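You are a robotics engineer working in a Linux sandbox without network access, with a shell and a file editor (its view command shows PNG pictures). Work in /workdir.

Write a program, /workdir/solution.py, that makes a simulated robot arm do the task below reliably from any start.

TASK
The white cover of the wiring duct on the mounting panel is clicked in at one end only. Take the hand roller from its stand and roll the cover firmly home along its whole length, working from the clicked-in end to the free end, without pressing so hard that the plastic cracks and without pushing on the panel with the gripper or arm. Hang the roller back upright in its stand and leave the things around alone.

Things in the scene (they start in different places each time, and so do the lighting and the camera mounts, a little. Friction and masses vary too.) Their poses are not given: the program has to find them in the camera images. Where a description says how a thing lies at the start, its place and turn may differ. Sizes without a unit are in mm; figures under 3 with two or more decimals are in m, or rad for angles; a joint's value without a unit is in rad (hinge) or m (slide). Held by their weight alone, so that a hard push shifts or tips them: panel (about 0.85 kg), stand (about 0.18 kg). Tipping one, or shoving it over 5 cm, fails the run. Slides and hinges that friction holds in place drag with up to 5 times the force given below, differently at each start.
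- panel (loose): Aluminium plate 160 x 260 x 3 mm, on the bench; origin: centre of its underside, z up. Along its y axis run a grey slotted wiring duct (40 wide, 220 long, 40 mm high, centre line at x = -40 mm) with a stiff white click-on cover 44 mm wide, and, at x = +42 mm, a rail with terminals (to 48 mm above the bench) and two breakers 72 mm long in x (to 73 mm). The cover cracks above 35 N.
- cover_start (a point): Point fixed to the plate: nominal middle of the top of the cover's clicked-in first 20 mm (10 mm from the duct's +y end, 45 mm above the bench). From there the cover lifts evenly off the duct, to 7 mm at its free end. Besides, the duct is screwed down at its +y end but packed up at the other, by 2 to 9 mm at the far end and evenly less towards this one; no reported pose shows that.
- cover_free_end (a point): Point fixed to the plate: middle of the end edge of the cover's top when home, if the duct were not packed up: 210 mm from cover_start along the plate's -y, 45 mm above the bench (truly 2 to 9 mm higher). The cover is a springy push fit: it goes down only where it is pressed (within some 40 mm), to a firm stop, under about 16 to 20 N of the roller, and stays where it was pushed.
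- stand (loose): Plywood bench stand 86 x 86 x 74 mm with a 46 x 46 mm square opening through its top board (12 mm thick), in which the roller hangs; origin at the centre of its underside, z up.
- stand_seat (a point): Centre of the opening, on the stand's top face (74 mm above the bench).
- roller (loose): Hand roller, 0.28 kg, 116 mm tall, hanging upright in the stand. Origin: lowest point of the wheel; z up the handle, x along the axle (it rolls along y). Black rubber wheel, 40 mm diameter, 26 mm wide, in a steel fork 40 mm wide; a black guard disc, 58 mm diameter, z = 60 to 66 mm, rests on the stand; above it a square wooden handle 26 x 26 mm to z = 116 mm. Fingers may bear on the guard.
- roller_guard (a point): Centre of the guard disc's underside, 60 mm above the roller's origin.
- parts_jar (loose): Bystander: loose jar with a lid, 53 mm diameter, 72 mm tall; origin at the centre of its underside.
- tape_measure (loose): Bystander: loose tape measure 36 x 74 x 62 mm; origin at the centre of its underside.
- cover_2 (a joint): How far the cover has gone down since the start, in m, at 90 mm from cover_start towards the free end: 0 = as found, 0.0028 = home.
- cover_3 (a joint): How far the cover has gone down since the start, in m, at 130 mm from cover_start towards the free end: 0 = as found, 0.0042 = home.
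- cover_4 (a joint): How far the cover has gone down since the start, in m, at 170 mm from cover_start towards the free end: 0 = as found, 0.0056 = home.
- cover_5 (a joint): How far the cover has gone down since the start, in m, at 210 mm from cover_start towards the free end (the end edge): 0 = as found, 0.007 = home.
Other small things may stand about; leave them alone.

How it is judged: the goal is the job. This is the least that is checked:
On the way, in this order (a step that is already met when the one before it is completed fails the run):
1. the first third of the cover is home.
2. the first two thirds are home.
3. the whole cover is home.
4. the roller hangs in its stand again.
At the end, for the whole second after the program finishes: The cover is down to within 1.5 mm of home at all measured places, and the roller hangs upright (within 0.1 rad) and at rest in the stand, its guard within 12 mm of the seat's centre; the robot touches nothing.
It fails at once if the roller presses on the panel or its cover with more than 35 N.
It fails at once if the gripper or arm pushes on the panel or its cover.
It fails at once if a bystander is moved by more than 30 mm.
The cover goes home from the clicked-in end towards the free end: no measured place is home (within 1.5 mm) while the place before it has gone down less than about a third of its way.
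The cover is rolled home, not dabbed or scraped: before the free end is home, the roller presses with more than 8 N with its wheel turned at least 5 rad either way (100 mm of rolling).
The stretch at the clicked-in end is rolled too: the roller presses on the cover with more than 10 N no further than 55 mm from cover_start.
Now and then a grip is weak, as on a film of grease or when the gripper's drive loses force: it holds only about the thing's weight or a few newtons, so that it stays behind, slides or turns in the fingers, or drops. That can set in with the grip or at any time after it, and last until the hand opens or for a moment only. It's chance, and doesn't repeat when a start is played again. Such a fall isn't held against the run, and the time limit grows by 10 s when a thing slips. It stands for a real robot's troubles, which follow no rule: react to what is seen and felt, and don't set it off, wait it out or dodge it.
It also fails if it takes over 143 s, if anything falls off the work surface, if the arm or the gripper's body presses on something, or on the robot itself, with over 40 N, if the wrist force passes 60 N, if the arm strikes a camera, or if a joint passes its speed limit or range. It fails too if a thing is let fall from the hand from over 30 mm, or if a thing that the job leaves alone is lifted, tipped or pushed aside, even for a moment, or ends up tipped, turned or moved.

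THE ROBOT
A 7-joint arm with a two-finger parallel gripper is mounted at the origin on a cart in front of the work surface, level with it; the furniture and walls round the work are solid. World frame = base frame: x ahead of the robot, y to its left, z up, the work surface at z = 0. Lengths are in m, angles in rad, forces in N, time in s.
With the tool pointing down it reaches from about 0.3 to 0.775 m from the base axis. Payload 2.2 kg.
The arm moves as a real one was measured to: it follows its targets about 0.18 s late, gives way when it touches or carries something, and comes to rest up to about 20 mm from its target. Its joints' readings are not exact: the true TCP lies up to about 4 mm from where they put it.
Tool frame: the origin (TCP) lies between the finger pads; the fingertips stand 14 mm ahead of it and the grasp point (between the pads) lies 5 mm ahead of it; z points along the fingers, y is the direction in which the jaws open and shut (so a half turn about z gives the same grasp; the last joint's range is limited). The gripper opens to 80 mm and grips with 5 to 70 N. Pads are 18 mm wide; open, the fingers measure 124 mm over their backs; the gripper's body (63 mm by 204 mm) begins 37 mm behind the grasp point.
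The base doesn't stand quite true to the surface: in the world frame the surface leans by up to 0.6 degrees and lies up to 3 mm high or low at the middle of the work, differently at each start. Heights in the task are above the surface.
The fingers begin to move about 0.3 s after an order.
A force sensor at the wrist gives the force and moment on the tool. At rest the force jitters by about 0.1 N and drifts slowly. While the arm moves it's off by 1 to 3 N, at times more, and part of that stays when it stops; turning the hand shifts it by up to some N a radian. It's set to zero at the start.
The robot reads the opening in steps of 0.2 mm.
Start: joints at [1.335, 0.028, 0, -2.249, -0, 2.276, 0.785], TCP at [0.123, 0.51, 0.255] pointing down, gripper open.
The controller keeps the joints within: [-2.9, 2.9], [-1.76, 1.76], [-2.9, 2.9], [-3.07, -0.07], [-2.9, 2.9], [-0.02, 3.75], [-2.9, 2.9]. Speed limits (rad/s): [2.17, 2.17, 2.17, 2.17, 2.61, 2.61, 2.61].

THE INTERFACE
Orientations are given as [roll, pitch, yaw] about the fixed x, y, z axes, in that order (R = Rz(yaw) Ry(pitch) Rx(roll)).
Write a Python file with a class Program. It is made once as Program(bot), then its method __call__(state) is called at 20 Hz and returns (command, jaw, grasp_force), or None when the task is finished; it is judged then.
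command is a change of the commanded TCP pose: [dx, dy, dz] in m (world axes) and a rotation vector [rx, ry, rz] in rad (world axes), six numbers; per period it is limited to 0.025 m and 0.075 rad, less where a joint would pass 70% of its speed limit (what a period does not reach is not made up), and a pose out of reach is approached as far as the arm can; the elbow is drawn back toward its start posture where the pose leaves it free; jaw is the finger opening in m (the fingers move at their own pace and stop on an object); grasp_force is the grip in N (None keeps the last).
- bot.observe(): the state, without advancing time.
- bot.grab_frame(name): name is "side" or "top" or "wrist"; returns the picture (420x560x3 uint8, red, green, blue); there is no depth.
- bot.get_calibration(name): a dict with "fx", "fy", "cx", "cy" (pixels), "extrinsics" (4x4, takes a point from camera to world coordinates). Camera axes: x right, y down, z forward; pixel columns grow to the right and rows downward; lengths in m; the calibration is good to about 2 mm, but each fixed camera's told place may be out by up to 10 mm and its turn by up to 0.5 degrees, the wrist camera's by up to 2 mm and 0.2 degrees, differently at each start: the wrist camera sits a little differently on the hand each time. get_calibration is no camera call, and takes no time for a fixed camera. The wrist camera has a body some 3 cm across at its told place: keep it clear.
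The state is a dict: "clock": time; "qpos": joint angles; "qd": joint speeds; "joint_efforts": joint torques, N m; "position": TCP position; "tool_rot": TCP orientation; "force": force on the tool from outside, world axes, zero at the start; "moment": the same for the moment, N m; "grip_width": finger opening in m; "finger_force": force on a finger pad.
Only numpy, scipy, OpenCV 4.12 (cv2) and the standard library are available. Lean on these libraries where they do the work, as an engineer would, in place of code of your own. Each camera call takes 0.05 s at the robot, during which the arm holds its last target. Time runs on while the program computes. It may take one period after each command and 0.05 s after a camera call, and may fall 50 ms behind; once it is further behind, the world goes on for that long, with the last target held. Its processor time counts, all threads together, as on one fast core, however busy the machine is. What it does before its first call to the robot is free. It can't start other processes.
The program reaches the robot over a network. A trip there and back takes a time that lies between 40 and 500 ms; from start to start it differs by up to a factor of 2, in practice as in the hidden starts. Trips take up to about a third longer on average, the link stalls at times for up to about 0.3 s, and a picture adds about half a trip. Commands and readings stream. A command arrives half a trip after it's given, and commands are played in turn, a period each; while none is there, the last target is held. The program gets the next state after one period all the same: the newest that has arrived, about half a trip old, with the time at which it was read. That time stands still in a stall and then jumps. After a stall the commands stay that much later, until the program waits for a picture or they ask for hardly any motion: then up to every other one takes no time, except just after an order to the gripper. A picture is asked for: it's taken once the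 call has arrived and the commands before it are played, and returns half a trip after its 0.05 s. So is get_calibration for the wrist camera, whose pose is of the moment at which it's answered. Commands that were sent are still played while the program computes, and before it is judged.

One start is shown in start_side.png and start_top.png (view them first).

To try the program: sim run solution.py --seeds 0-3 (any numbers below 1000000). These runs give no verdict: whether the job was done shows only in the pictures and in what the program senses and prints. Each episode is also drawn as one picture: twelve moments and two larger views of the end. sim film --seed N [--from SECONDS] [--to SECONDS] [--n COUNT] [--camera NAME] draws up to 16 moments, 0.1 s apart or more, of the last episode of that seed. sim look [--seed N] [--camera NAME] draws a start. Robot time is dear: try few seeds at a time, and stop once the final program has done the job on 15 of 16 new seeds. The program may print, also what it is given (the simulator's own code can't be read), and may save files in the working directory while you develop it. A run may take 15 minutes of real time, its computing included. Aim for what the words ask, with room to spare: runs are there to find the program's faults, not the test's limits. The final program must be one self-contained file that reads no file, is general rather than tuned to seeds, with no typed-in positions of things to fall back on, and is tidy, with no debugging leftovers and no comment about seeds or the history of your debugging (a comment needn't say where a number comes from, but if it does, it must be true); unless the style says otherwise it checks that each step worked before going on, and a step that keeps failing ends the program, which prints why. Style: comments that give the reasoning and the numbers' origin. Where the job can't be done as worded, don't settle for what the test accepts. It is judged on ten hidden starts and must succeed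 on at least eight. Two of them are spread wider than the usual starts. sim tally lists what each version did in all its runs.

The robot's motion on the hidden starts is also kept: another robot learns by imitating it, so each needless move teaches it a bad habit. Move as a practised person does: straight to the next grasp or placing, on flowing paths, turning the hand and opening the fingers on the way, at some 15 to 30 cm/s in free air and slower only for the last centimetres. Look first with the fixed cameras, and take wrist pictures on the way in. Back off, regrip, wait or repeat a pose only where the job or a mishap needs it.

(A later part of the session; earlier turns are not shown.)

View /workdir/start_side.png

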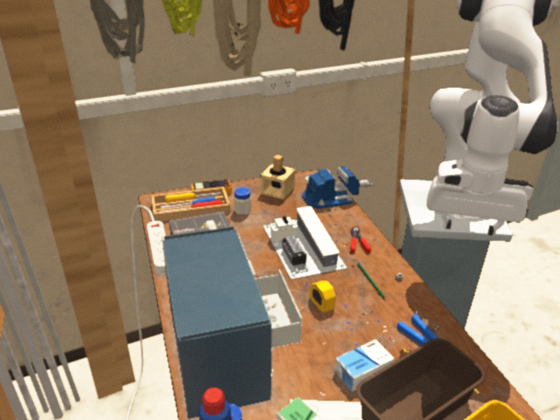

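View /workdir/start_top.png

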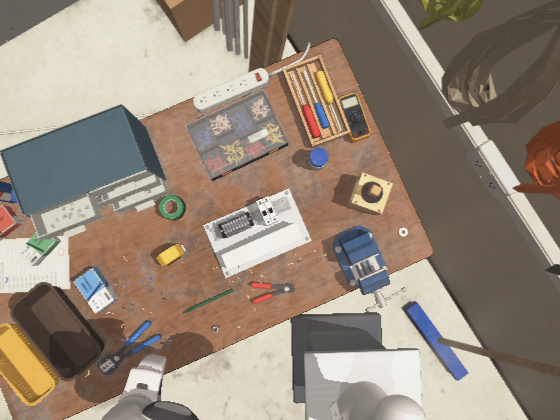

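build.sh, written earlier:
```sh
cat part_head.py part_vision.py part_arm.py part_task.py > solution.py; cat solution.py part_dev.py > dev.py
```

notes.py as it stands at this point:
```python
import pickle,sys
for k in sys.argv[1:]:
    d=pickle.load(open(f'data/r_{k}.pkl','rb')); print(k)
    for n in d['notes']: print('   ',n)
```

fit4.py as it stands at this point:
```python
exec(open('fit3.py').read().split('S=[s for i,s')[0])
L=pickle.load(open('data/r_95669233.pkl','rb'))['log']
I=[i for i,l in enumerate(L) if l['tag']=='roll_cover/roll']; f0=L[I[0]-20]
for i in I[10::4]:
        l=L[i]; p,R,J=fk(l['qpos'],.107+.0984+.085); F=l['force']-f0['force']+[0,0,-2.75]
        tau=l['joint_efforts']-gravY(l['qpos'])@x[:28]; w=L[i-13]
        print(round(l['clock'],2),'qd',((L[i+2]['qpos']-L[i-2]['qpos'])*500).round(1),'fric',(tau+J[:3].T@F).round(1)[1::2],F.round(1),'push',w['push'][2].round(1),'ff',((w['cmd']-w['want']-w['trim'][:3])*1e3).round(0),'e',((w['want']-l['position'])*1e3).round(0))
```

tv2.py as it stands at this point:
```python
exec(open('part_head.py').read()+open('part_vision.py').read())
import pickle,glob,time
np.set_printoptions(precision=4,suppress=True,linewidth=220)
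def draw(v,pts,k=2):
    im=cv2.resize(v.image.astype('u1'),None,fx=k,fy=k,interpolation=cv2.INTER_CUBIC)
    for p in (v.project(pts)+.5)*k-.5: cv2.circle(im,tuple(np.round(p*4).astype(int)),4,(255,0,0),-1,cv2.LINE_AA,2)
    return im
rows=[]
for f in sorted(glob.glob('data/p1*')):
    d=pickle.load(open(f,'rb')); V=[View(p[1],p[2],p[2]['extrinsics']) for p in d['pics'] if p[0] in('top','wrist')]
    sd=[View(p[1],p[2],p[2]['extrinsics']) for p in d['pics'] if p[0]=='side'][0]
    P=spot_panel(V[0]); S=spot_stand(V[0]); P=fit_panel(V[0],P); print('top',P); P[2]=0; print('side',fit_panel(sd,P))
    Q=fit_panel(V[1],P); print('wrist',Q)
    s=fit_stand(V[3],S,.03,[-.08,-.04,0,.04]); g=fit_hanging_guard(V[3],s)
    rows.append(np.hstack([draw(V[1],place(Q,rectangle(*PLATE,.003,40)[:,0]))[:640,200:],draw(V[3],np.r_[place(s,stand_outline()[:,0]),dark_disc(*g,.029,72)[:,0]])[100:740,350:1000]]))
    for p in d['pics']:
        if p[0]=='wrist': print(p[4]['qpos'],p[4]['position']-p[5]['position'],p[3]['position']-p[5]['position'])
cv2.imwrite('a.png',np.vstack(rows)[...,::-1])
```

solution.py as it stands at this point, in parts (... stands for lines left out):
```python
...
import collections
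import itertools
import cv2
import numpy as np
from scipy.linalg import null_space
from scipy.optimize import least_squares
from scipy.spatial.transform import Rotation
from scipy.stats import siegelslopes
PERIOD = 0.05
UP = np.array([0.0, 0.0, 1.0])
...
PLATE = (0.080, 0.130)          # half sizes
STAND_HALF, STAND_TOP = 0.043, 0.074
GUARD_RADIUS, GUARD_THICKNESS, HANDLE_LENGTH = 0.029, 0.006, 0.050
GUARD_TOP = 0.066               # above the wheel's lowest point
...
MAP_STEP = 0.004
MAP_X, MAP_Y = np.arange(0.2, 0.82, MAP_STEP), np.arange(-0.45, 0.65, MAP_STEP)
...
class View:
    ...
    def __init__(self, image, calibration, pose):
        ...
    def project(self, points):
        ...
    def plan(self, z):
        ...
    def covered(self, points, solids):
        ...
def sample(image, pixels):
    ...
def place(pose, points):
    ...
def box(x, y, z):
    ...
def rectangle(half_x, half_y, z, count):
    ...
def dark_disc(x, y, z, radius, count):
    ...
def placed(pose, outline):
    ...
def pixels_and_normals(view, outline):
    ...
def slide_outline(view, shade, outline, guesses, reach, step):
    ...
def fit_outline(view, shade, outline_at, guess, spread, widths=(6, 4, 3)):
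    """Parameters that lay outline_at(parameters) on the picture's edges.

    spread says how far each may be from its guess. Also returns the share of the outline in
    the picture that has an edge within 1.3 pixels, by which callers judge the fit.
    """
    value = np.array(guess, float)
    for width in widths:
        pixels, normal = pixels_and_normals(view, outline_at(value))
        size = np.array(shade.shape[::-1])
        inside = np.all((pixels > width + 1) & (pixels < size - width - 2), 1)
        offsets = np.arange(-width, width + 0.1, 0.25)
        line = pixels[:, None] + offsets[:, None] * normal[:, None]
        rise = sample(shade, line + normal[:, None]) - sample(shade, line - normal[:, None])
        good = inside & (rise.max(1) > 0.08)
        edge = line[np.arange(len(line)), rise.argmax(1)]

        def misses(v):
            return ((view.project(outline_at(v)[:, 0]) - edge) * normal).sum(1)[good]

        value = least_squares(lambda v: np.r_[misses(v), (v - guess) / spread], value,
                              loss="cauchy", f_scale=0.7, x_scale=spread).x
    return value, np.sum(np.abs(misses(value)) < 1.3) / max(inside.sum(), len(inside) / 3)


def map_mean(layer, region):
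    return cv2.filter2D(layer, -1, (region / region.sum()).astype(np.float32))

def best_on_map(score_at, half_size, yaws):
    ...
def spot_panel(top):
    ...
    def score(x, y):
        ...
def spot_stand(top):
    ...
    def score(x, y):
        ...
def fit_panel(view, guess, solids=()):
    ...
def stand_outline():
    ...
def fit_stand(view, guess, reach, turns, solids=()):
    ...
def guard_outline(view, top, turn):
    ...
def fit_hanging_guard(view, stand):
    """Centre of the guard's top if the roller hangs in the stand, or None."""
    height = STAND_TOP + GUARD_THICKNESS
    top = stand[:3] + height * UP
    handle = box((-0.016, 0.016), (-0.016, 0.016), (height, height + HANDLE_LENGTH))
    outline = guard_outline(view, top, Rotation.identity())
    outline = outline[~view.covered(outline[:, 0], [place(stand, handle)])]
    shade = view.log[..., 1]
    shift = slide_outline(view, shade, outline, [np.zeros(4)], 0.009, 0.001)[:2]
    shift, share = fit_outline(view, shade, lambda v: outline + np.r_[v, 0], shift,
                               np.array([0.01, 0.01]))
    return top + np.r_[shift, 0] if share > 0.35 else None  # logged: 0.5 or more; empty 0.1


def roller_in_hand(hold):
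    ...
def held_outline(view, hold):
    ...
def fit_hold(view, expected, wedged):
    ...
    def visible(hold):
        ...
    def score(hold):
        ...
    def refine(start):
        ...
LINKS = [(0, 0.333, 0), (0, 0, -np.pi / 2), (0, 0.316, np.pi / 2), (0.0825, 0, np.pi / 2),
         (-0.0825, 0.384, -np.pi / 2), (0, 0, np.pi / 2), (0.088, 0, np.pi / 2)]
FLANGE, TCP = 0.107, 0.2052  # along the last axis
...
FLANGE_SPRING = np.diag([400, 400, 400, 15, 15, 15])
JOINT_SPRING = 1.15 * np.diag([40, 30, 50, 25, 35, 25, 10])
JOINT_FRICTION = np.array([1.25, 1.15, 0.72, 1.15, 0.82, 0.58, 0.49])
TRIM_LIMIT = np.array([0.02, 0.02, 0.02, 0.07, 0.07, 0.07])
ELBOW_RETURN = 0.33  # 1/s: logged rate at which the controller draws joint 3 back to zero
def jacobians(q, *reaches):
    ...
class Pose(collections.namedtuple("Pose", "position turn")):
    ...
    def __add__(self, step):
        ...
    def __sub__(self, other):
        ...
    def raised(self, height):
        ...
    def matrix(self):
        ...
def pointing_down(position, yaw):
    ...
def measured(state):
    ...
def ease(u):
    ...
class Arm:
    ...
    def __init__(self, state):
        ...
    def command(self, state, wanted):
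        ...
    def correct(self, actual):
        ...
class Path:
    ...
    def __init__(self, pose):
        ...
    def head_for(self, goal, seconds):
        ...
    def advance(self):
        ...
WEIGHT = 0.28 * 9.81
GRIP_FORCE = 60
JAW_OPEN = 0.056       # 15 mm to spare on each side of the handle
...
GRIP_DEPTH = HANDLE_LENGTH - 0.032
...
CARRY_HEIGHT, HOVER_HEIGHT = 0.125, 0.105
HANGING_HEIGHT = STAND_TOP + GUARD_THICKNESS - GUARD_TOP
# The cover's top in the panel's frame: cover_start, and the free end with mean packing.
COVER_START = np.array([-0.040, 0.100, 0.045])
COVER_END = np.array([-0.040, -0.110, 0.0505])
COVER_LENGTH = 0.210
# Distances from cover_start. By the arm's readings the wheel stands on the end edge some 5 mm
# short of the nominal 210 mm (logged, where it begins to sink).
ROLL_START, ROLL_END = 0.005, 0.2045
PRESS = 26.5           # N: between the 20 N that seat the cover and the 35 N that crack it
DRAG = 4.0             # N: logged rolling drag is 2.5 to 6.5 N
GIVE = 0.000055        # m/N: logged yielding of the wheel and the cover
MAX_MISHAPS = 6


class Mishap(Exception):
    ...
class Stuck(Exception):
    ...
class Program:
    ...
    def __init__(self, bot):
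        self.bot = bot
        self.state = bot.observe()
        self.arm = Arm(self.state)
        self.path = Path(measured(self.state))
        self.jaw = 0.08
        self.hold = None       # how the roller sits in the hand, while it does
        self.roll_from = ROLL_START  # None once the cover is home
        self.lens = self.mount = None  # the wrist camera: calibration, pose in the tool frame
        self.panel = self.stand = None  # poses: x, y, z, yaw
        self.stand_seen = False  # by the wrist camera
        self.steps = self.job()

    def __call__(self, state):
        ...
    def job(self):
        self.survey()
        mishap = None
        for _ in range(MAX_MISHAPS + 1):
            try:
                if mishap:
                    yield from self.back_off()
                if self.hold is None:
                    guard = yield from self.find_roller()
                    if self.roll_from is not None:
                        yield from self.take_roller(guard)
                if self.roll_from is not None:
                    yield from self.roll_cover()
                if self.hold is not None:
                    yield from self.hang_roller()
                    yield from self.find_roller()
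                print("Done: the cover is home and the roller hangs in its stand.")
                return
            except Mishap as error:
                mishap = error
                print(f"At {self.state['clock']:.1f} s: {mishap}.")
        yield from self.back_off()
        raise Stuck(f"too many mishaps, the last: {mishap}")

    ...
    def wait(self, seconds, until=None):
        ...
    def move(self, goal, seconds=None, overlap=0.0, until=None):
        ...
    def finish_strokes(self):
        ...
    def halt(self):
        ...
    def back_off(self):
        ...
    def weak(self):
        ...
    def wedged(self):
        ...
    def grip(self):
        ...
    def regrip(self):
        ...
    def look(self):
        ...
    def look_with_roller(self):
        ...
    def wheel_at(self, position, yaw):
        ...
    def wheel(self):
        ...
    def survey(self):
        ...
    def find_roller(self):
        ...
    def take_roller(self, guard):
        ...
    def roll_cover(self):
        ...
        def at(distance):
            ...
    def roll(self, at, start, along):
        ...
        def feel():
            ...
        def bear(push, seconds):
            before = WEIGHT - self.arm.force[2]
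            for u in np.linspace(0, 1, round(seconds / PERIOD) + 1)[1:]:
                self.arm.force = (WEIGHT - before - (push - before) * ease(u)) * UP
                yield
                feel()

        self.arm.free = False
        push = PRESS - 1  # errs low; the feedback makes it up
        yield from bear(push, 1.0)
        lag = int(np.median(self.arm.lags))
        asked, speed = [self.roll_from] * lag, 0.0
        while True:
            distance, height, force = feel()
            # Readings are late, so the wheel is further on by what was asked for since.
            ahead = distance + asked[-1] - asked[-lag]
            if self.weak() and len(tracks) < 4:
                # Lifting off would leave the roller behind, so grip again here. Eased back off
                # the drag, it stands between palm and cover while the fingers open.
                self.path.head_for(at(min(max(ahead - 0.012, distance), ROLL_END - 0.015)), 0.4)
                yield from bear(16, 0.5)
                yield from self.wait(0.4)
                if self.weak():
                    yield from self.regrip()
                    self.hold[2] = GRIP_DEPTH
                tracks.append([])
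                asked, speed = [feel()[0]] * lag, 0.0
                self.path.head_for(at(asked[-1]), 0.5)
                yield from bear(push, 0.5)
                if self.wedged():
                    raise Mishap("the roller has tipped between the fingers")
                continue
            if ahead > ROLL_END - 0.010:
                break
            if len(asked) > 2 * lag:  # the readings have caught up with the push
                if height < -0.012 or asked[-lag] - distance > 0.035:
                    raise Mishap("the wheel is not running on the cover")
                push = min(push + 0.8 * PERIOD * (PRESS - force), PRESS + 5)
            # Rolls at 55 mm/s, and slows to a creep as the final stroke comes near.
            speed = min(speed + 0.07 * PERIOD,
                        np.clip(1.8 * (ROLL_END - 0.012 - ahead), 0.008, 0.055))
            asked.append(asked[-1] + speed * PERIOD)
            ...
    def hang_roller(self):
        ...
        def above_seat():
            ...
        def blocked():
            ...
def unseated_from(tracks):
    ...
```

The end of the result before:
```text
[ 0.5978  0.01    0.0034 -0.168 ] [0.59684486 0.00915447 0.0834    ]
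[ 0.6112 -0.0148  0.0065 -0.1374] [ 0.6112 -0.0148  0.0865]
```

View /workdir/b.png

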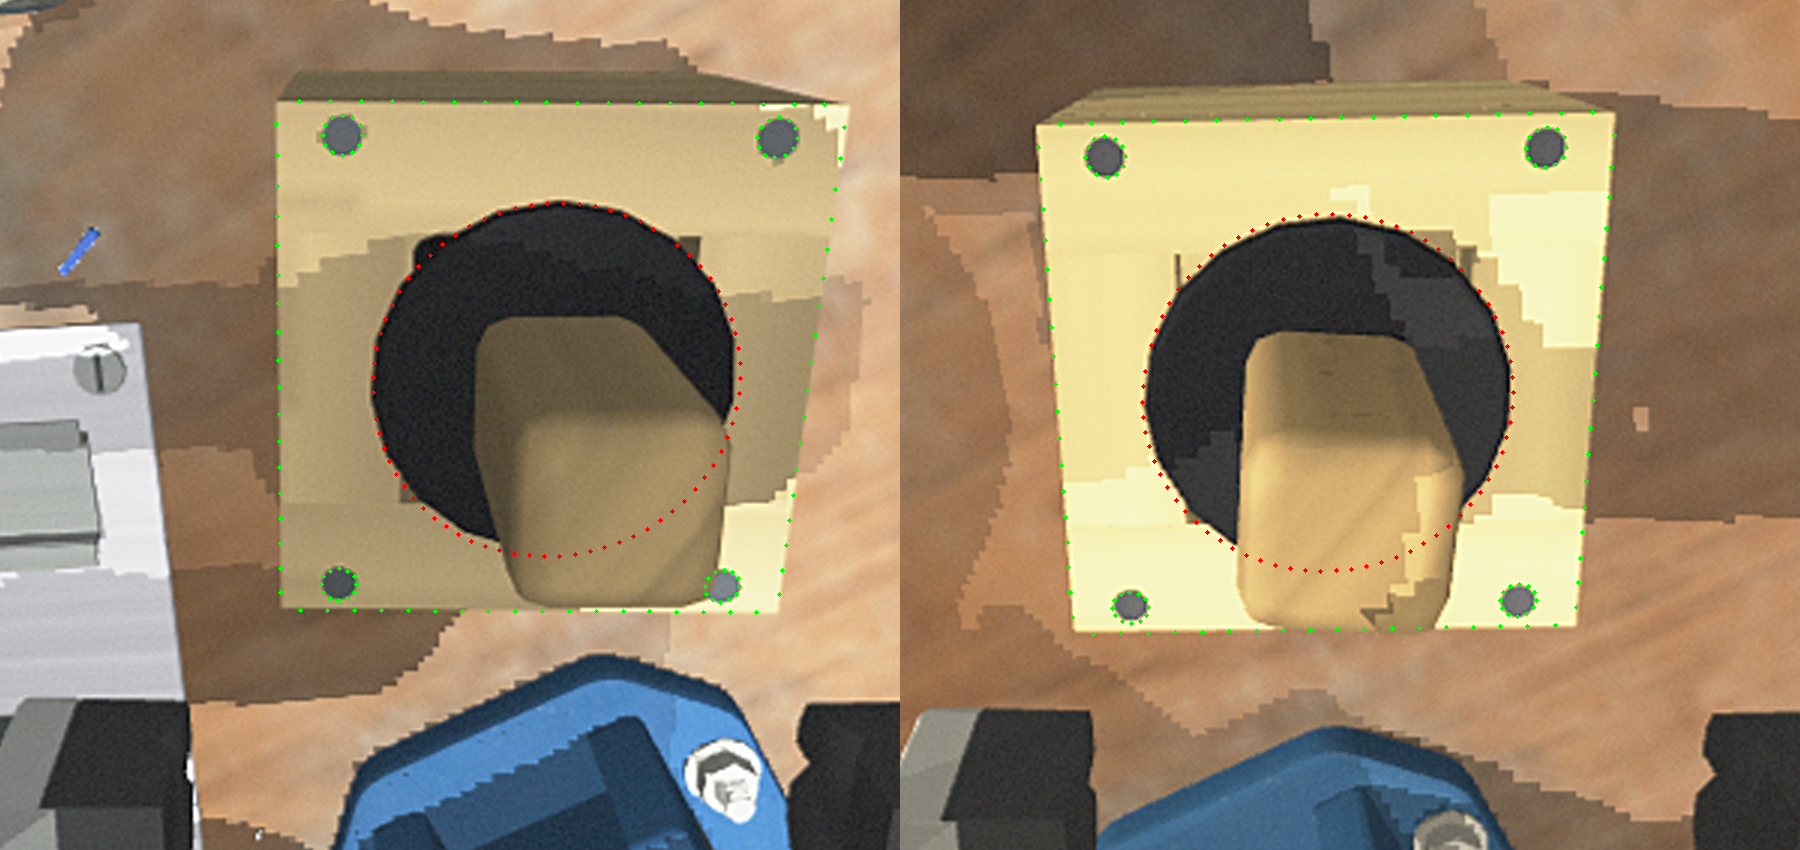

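```bash
cd /workdir && cat > drag.py <<'E'
import pickle,sys,numpy as np,cv2
from solution import *
W,H=1400,130; rows=[]
for k in sys.argv[1:]:
    d=pickle.load(open(f'data/r_{k}.pkl','rb')); L=d['log']
    idx=[i for i,l in enumerate(L) if l['tag'].startswith('roll_cover/roll')]
    groups=np.split(idx,np.where(np.diff(idx)>1)[0]+1)
    for g,T in list(zip(groups,d['record']))[:3]:
        T=np.vstack(T); z=L[g[0]]['force']; ls=[L[i] for i in g if L[i]['force'][2]-z[2]>5]
        n=min(len(ls),len(T)); ls=ls[-n:]; T=T[-n:]
        im=np.full((H,W,3),255,np.uint8)
        for x in range(0,221,10): cv2.line(im,(int(x*6+20),0),(int(x*6+20),H),(150,150,150) if x%50==0 else (230,230,230),1)
        fy=np.array([l['force'][1]-z[1] for l in ls])
        cv2.polylines(im,[np.c_[T[:,0]*6000+20,H-10-fy*12].astype(np.int32)],False,(0,0,255),1)
        h=T[:,1]-np.median(T[:,1]); cv2.polylines(im,[np.c_[T[:,0]*6000+20,H/2-h*2e4].astype(np.int32)],False,(255,0,0),1)
        cv2.putText(im,f'{k} {np.median(T[:,1])*1e3:.1f}',(5,14),0,.5,(0,0,0)); cv2.line(im,(0,H-1),(W,H-1),(0,0,0)); rows.append(im)
cv2.imwrite('a.png',np.vstack(rows))
E
python3 drag.py 94062138 81096338 89988096 91440478 88114826 90855251 92447125 87321644 91340331
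```

View /workdir/a.png

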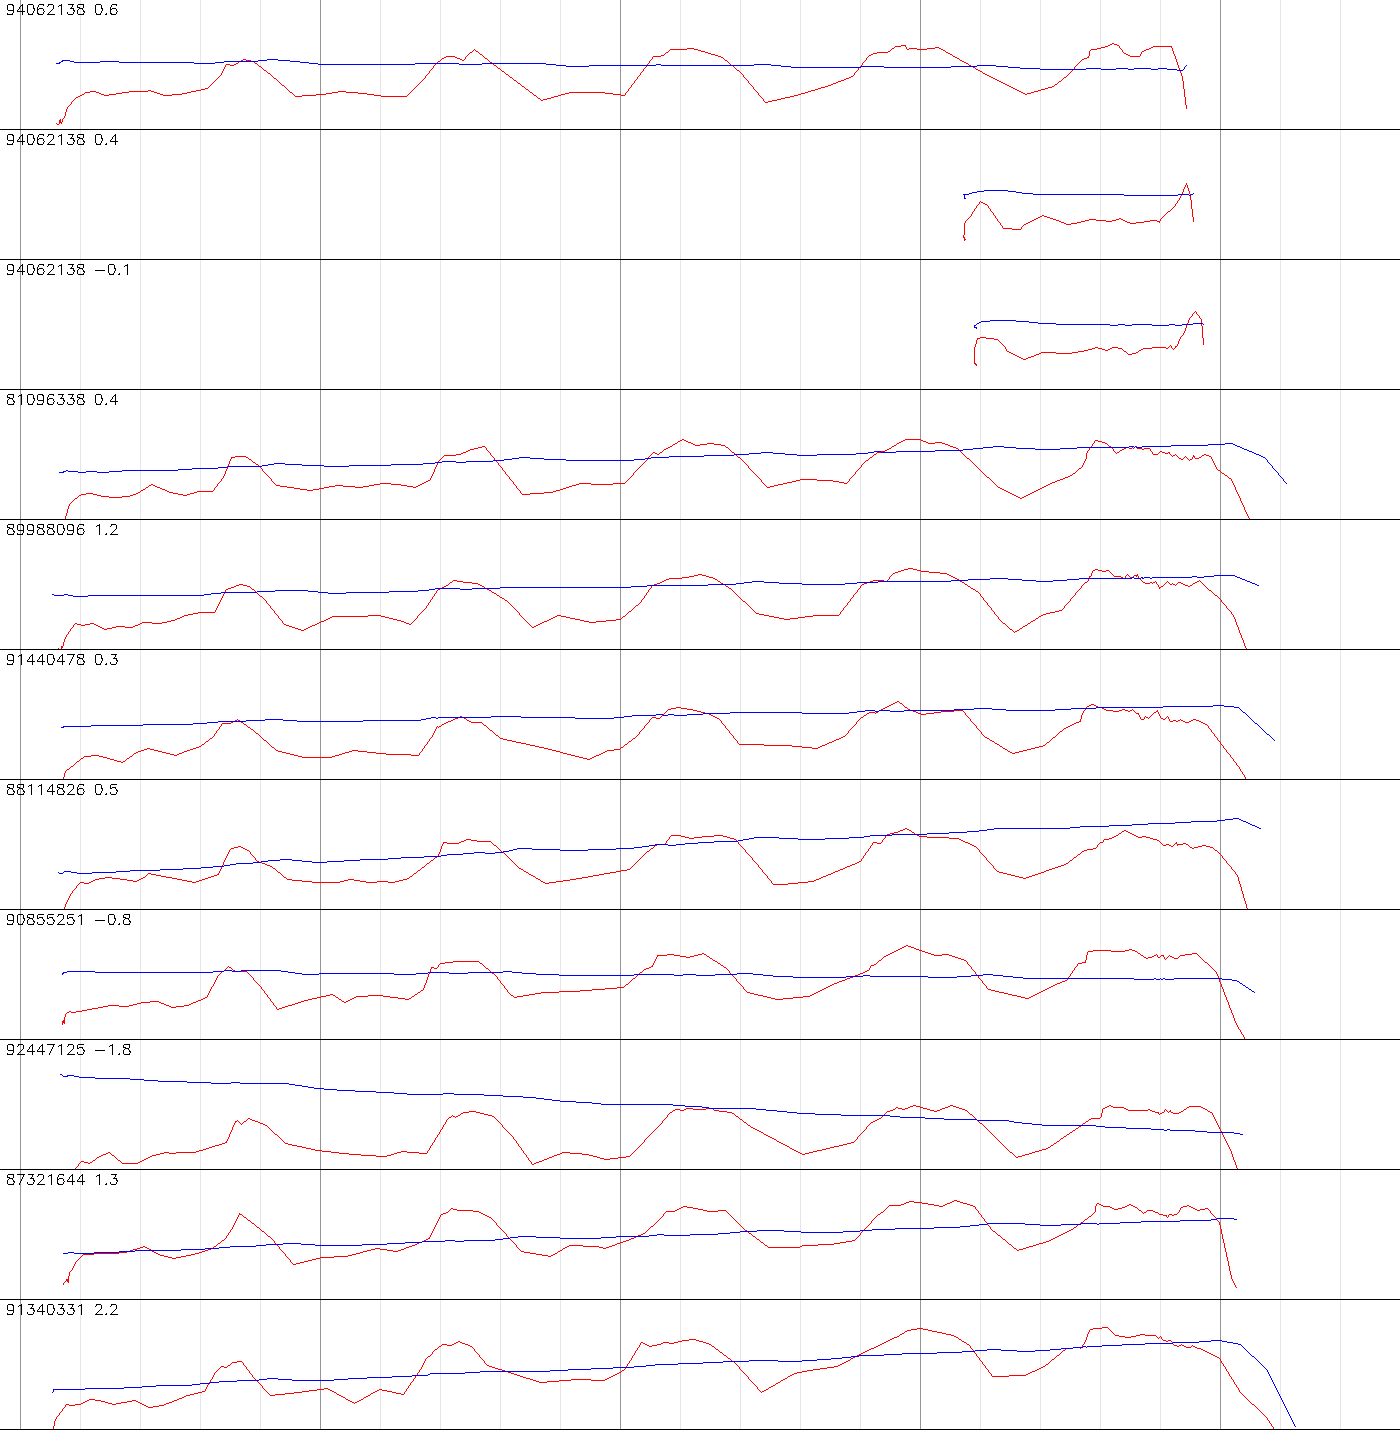

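```bash
cd /workdir && cat > brk.py <<'E'
import pickle,sys,numpy as np,glob,os
fs=sorted(glob.glob('data/r_*.pkl'),key=os.path.getmtime)[-22:]
for f in fs:
    d=pickle.load(open(f,'rb')); L=d['log']
    if 'notes' not in d or not d['record']: continue
    t=[l['tag'] for l in L]
    ends=[i for i in range(len(L)-3) if t[i]=='roll_cover/roll' and t[i+1].endswith('bear') and t[i+3]=='roll_cover/roll']
    for i,T in zip(ends,d['record']):
        T=np.vstack(T); w=np.array([l['want'] for l in L[i-30:i+1]]); v=np.linalg.norm(np.diff(w[:,:2],axis=0),axis=1)/.05*1e3
        print(f[7:-4],'reach %.1f'%(T[T[:,2]>16,0].max()*1e3),' '.join('%2.0f'%x for x in v))
E
python3 brk.py
```

```text
Traceback (most recent call last):
  File "/workdir/brk.py", line 5, in <module>
    if 'notes' not in d or not d['record']: continue
                               ~^^^^^^^^^^
ValueError: The truth value of an array with more than one element is ambiguous. Use a.any() or a.all()
```

```bash
cd /workdir && sed -i "s/or not d\['record'\]/or not isinstance(d['record'],list)/" brk.py && python3 brk.py
```

```text
92329260 reach 204.4 28 23 20 13  8  8  8  8  8  8  8  8  8  8  8  8  8  8  8  8  8  8  8  8  8 48 48 48 48 48
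95669233 reach 202.4  8  8  8  8  8  8  8  8  8  8  8  8  8  8  8  8  8  8  8  8  8  8  8  8  8 48 48 48 48 48
95612551 reach 202.3 11 14 16 14 13 11 10  9  9  8  8  8  8  8  8  8  8  8  8  8  8  8  8  8  8 48 48 48 48 48
92416886 reach 201.8  8  8  8  8  9  9  8  8  8  8  8  8  8  8  8  8  8  8  8  8  8  8  8  8  8 48 48 48 48 48
89605085 reach 204.7  8  8  9 10 11 10 10  9  8  8  8  8  8  8  8  8  8  8  8  8  8  8  8  8  8 48 48 48 48 48
93139081 reach 203.2 11  8  8  8  8  8  8  8  8  8  8  8  8  8  8  8  8  8  8  8  8  8  8  8  8 48 48 48 48 48
85869988 reach 205.5  8  8  8  8  8  9 10 11  9 10 10  9  8  8  8  8  8  8  8  8  8  8  8  8  8 48 48 48 48 48
99761829 reach 202.2  8  8  8  8  8  8  8  8  8  8  8  8  8  8  8  8  8  8  8  8  8  8  8  8  8 48 48 48 48 48
84237550 reach 205.7 22 20 20 21 19 15  8  8  8  8  8  8  8  8  8  9 10  9  8  8  8  8  8  8  8 48 48 48 48 48
91340331 reach 203.5 28 30 29 28 20 19 15  8  8  8  8  8  8  8  8  8  8  8  8  8  8  8  8  8  8 48 48 48 48 48
92447125 reach 201.7 26 26 25 22 20 19 16 13 14  8  8  8  8  8  8  8  8  8  8  8  8  8  8  8  8 48 48 48 48 48
87321644 reach 201.9 27 26 24 22 21 19 17 12  8  8  8  8  8  8  8  8  8  8  8  8  8  8  8  8  8 48 48 48 48 48
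90855251 reach 202.7 23 22 20 16  8  8  8  8  8  8  8  8  8  8  8  8  8  8  8  8  8  8  8  8  8 48 48 48 48 48
88114826 reach 202.9 26 27 27 26 25 24 24 22 19 16 11  8  8  8  8  8  8  8  8  8  8  8  8  8  8 48 48 48 48 48
89988096 reach 202.2  8 10 11 10 10  9  8  8  8  8  8  8  8  8  8  8  8  8  8  8  8  8  8  8  8 48 48 48 48 48
91440478 reach 203.0 18 13  8  8  8  8  8  8  8  9  9  9 10  9  8  8  8  8  8  8  8  8  8  8  8 48 48 48 48 48
81096338 reach 207.4  8  8  8  9  8  8  8  8  8  8  8  8  8  8  8  8  8  8  8  8  8  8  8  8  8 48 48 48 48 48
94062138 reach 193.7 55 55 54 51 47 43 38 32 25 18 14 13 16 17 18 19 19 22 24 23 21  9  8  8  8 48 48 48 48 48
94062138 reach 195.1 17 21 25 28 31 35 38 42 39 35 32 29 27 24 22 19 17 15 13 10  8  8  8  8  8 48 48 48 48 48
94062138 reach 196.9 28 31 35 38 39 36 33 30 27 25 22 21 19 18 17 16 12 11 11  8  8  8  8  8  8 48 48 48 48 48
94062138 reach 196.9 11 14 18 21 25 28 31 35 39 38 35 32 29 26 24 22 20 18 17 15 12  9  8  8  8 48 48 48 48 48
94062138 reach 198.0 31 35 39 38 35 31 29 26 24 22 21 19 18 17 14 12  8  9  8  8  8  8  8  8  8 48 48 48 48 48
```

```bash
cd /workdir && python3 - <<'E'
def rep(f,a,b):
    s=open(f).read(); assert s.count(a)==1,(f,a); open(f,'w').write(s.replace(a,b))
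V,T='part_vision.py','part_task.py'
rep(V,"""        value = least_squares(lambda v: np.r_[misses(v), (v - guess) / spread], value,
                              loss="cauchy", f_scale=0.7, x_scale=spread).x
""","""        def costs(step):
            v = value + step * spread
            return np.r_[misses(v), (v - guess) / spread]

        # Solved for a step from zero, as the solver scales its first move by its start's size.
        step = least_squares(costs, np.zeros(len(value)), loss="cauchy", f_scale=0.7).x
        value = value + step * spread
""")
rep(T,"""        self.roll_from = ROLL_START  # None once the cover is home
""","""        self.roll_from, self.roll_to = ROLL_START, ROLL_END  # from: None once the cover is home
""")
rep(T,"""        if self.roll_from is not None:
            raise Mishap(f"the cover""","""        if self.roll_from is not None:
            if self.roll_from > ROLL_END - 0.055:
                # Only the very end is left. The wheel will get there without the drag that
                # winds the arm up for the final stroke, so it has to be sent a little further.
                self.roll_to = min(self.roll_to + 0.003, ROLL_END + 0.006)
            raise Mishap(f"the cover""")
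rep(T,"""            ahead = distance + asked[-1] - asked[-lag]
""","""            pending = asked[-1] - asked[-lag]
            ahead = distance + pending
""")
rep(T,"""            if ahead > ROLL_END - 0.010:
                break
""","""            # The drag comes and goes, which makes that estimate jump; it is trusted at a creep.
            arrived = ahead > self.roll_to - 0.010
            if arrived and pending < 1.3 * CREEP * lag * PERIOD:
                break
""")
rep(T,"""            # Rolls at 55 mm/s, and slows to a creep as the final stroke comes near.
            speed = min(speed + 0.07 * PERIOD,
                        np.clip(1.8 * (ROLL_END - 0.012 - ahead), 0.008, 0.055))
""","""            limit = np.clip(1.8 * (self.roll_to - 0.012 - ahead), CREEP, ROLL_SPEED)
            speed = 0.0 if arrived else min(speed + 0.07 * PERIOD, limit)
""")
rep(T,"""PRESS = 26.5 ""","""ROLL_SPEED, CREEP = 0.055, 0.008  # m/s; a creep covers some 7 mm while a reading is on its way
PRESS = 26.5 """)
E
sh build.sh; awk 'length>100{print FILENAME": "FNR": "length}' solution.py
cat > fitall.py <<'E'
import pickle,glob,os,numpy as np,time,solution as N,prev as O
np.set_printoptions(precision=1,suppress=True,linewidth=200)
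fs=sorted(glob.glob('data/r_*.pkl'),key=os.path.getmtime)[-30:]
def run(M,d):
    sh=[]; fo=M.fit_outline
    def f(*a,**k):
        r=fo(*a,**k); sh.append(round(float(r[1]),2)); return r
    M.fit_outline=f
    c,st=d['cal']['wrist']; mount=np.linalg.inv(M.measured(st).matrix())@c['extrinsics']
    ct=d['cal']['top'][0]; top=M.View(d['pics'][0][1],ct,ct['extrinsics'])
    p=M.fit_panel(top,M.spot_panel(top)); r=M.spot_stand(top); out=[p]
    turns=np.arange(-.09,.091,.045); turns=np.r_[turns,turns-np.copysign(np.pi/2,r[3])]
    for i in (1,-1):
        n,im,st=d['pics'][i]; v=M.View(im,c,M.measured(st).matrix()@mount)
        s=M.fit_stand(v,r,.035,turns); g=None if s is None else M.fit_hanging_guard(v,s)
        out+=[s if s is not None else np.full(4,np.nan),g if g is not None else np.full(3,np.nan)]
    n,im,st=d['pics'][2]; h=M.fit_hold(M.View(im,c,mount),np.array([0,0,.018,0,0]),False)
    out.append(h if h is not None else np.full(5,np.nan))
    M.fit_outline=fo; return out,sh
for fn in fs:
    d=pickle.load(open(fn,'rb'))
    if 'cal' not in d or len(d['pics'])<4: continue
    a,sa=run(N,d); b,sb=run(O,d)
    print(fn[7:-4],np.array([abs(x-y).max()*1e3 for x,y in zip(a,b)]),sa[:6])
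E
python3 fitall.py
```

```text
92455592 [0. 0. 0. 0. 0. 0.] [1.0, 0.98, 0.73, 0.97, 0.77, 0.94]
97987192 [0.  0.  0.  0.  0.  0.4] [1.0, 0.88, 0.78, 0.81, 0.72, 0.94]
91409341 [0.  0.  0.8 0.  0.  0. ] [1.0, 0.96, 0.77, 1.0, 0.8, 0.93]
94926626 [0. 0. 0. 0. 0. 0.] [1.0, 0.89, 0.81, 0.9, 0.82, 0.91]
92417428 [0. 0. 0. 0. 0. 0.] [1.0, 0.86, 0.72, 0.89, 0.76, 0.74]
90731188 [0. 0. 0. 0. 0. 0.] [1.0, 0.94, 0.84, 0.96, 0.76, 0.93]
92572839 [0. 0. 0. 0. 0. 0.] [1.0, 0.99, 0.75, 0.98, 0.83, 0.91]
93078985 [0. 0. 0. 0. 0. 0.] [1.0, 0.91, 0.83, 0.86, 0.78, 0.93]
84631330 [0. 0. 0. 0. 0. 0.] [1.0, 1.0, 0.82, 0.95, 0.8, 0.78]
88465336 [0.  0.  0.  0.1 0.  0. ] [1.0, 0.67, 0.72, 0.85, 0.76, 0.98]
89070488 [0. 0. 0. 0. 0. 0.] [1.0, 0.85, 0.74, 0.88, 0.76, 0.91]
87723402 [0.  0.  0.  0.  0.  0.5] [1.0, 0.97, 0.78, 0.98, 0.86, 0.59]
92329260 [0.  0.  0.  0.  0.  0.3] [1.0, 0.84, 0.8, 0.8, 0.82, 0.91]
95669233 [0. 0. 0. 0. 0. 0.] [1.0, 0.87, 0.74, 0.88, 0.82, 0.91]
95612551 [0. 0. 0. 0. 0. 0.] [1.0, 0.94, 0.67, 0.99, 0.76, 0.93]
92416886 [0. 0. 0. 0. 0. 0.] [1.0, 0.75, 0.76, 0.8, 0.78, 0.94]
89605085 [0.  0.1 0.1 0.  0.  0. ] [1.0, 0.94, 0.69, 0.96, 0.7, 0.89]
93139081 [0.  0.  0.6 0.  0.  nan] [1.0, 0.94, 0.85, 0.96, 0.73, 0.19]
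85869988 [0.  0.  0.7 0.  0.  0. ] [1.0, 0.97, 0.77, 1.0, 0.73, 0.93]
99761829 [0. 0. 0. 0. 0. 0.] [1.0, 0.99, 0.82, 0.98, 0.82, 0.96]
84237550 [ 0.   0.   0.   0.   0.  90.4] [1.0, 1.0, 0.84, 1.0, 0.79, 0.69]
91340331 [ 0.   0.   0.   0.   0.  10.7] [1.0, 0.91, 0.89, 0.98, 0.78, 0.8]
92447125 [0. 0. 0. 0. 0. 0.] [1.0, 0.95, 0.78, 0.98, 0.78, 0.93]
87321644 [0. 0. 0. 0. 0. 0.] [1.0, 0.87, 0.81, 0.93, 0.81, 0.93]
90855251 [0. 0. 0. 0. 0. 0.] [1.0, 0.97, 0.8, 0.97, 0.8, 0.91]
88114826 [0. 0. 0. 0. 0. 0.] [0.99, 0.98, 0.8, 0.97, 0.73, 0.8]
89988096 [0. 0. 0. 0. 0. 0.] [1.0, 1.0, 0.78, 1.0, 0.75, 0.85]
91440478 [0. 0. 0. 0. 0. 0.] [1.0, 0.83, 0.75, 0.79, 0.7, 0.91]
81096338 [0.  0.  0.9 0.  0.  0. ] [1.0, 0.82, 0.74, 0.9, 0.8, 0.94]
94062138 [0. 0. 0. 0. 0. 0.] [1.0, 0.82, 0.78, 0.81, 0.77, 0.94]
```

```bash
cd /workdir && sed -i 's/# logged: 0.5 or more; empty 0.1/# logged: 0.6 or more; empty 0.1/' part_vision.py && sh build.sh && md5sum solution.py && sim run dev.py --seeds 34-38 | grep -v drawn
```

```text
0f679885d89c69dbc5a5b7d43eae1602  solution.py
seed 34: ran (34.82 s, 0.78 s of it while the program computed)
  peaks (forces smoothed over 0.04 s; joint_speed as a share of its limit): {'wrist_N': 24.6, 'joint_speed': 0.35}
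  printed:
    Done: the cover is home and the roller hangs in its stand.
    reach 201.2 last 202.3 dz -0.1 F [24.5 25.9 27.2] log 94062138 lag 20.0 weak None shares [1.0, 0.82, 0.73, 0.94, 1.0, 0.93, 0.97, 0.82, 0.74]
seed 35: ran (31.86 s, 0.77 s of it while the program computed)
  peaks (forces smoothed over 0.04 s; joint_speed as a share of its limit): {'wrist_N': 25.07, 'joint_speed': 0.22}
  printed:
    Done: the cover is home and the roller hangs in its stand.
    reach 205.6 last 208.4 dz -0.9 F [21.5 24.9 26.7] log 91587843 lag 17.0 weak None shares [1.0, 0.97, 0.79, 0.78, 1.0, 0.85, 0.87, 0.82, 0.69]
seed 36: ran (33.47 s, 0.82 s of it while the program computed)
  peaks (forces smoothed over 0.04 s; joint_speed as a share of its limit): {'wrist_N': 25.12, 'joint_speed': 0.22}
  printed:
    Done: the cover is home and the roller hangs in its stand.
    reach 204.4 last 207.2 dz -0.5 F [25.  26.4 28.2] log 88606022 lag 17.0 weak None shares [1.0, 1.0, 0.83, 0.94, 1.0, 0.93, 1.0, 0.98, 0.76]
seed 37: ran (31.42 s, 0.78 s of it while the program computed)
  peaks (forces smoothed over 0.04 s; joint_speed as a share of its limit): {'wrist_N': 25.23, 'joint_speed': 0.21}
  printed:
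    Done: the cover is home and the roller hangs in its stand.
    reach 205.4 last 205.4 dz -0.6 F [23.5 26.1 27.5] log 84719059 lag 15.0 weak None shares [1.0, 0.9, 0.74, 0.96, 1.0, 0.93, 0.9, 0.94, 0.78]
seed 38: ran (33.57 s, 0.8 s of it while the program computed)
  peaks (forces smoothed over 0.04 s; joint_speed as a share of its limit): {'wrist_N': 25.82, 'joint_speed': 0.31}
  printed:
    Done: the cover is home and the roller hangs in its stand.
    reach 206.5 last 211.9 dz -3.1 F [25.3 26.7 29.1] log 82972542 lag 19.0 weak None shares [1.0, 0.85, 0.72, 0.89, 1.0, 0.89, 0.87, 0.91, 0.82]
5 run
```

```bash
cd /workdir && sim run dev.py --seeds 39-42 | grep -v drawn
```

```text
seed 39: ran (32.16 s, 0.86 s of it while the program computed)
  peaks (forces smoothed over 0.04 s; joint_speed as a share of its limit): {'wrist_N': 24.48, 'joint_speed': 0.22}
  printed:
    Done: the cover is home and the roller hangs in its stand.
    reach 203.6 last 204.8 dz -0.1 F [25.3 26.1 28. ] log 97176608 lag 14.0 weak None shares [1.0, 0.98, 0.8, 0.94, 1.0, 0.93, 1.0, 0.97, 0.74]
seed 40: ran (34.13 s, 0.81 s of it while the program computed)
  peaks (forces smoothed over 0.04 s; joint_speed as a share of its limit): {'wrist_N': 26.22, 'joint_speed': 0.24}
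  printed:
    Done: the cover is home and the roller hangs in its stand.
    reach 203.6 last 204.4 dz 0.0 F [25.4 26.2 29.6] log 92192921 lag 17.0 weak None shares [1.0, 0.96, 0.76, 0.93, 0.99, 0.92, 0.97, 0.97, 0.71]
seed 41: ran (31.8 s, 0.83 s of it while the program computed)
  peaks (forces smoothed over 0.04 s; joint_speed as a share of its limit): {'wrist_N': 26.0, 'joint_speed': 0.27}
  printed:
    Done: the cover is home and the roller hangs in its stand.
    reach 204.5 last 208.7 dz -1.8 F [24.6 26.7 27.9] log 88644745 lag 13.0 weak None shares [1.0, 0.96, 0.84, 0.91, 1.0, 0.89, 0.82, 0.95, 0.73]
seed 42: ran (33.86 s, 0.82 s of it while the program computed)
  peaks (forces smoothed over 0.04 s; joint_speed as a share of its limit): {'wrist_N': 24.74, 'joint_speed': 0.23}
  printed:
    Done: the cover is home and the roller hangs in its stand.
    reach 202.8 last 205.7 dz -0.5 F [21.8 25.6 26.8] log 87889965 lag 18.0 weak None shares [1.0, 0.93, 0.81, 0.91, 1.0, 0.89, 1.0, 0.97, 0.84]
4 run
```

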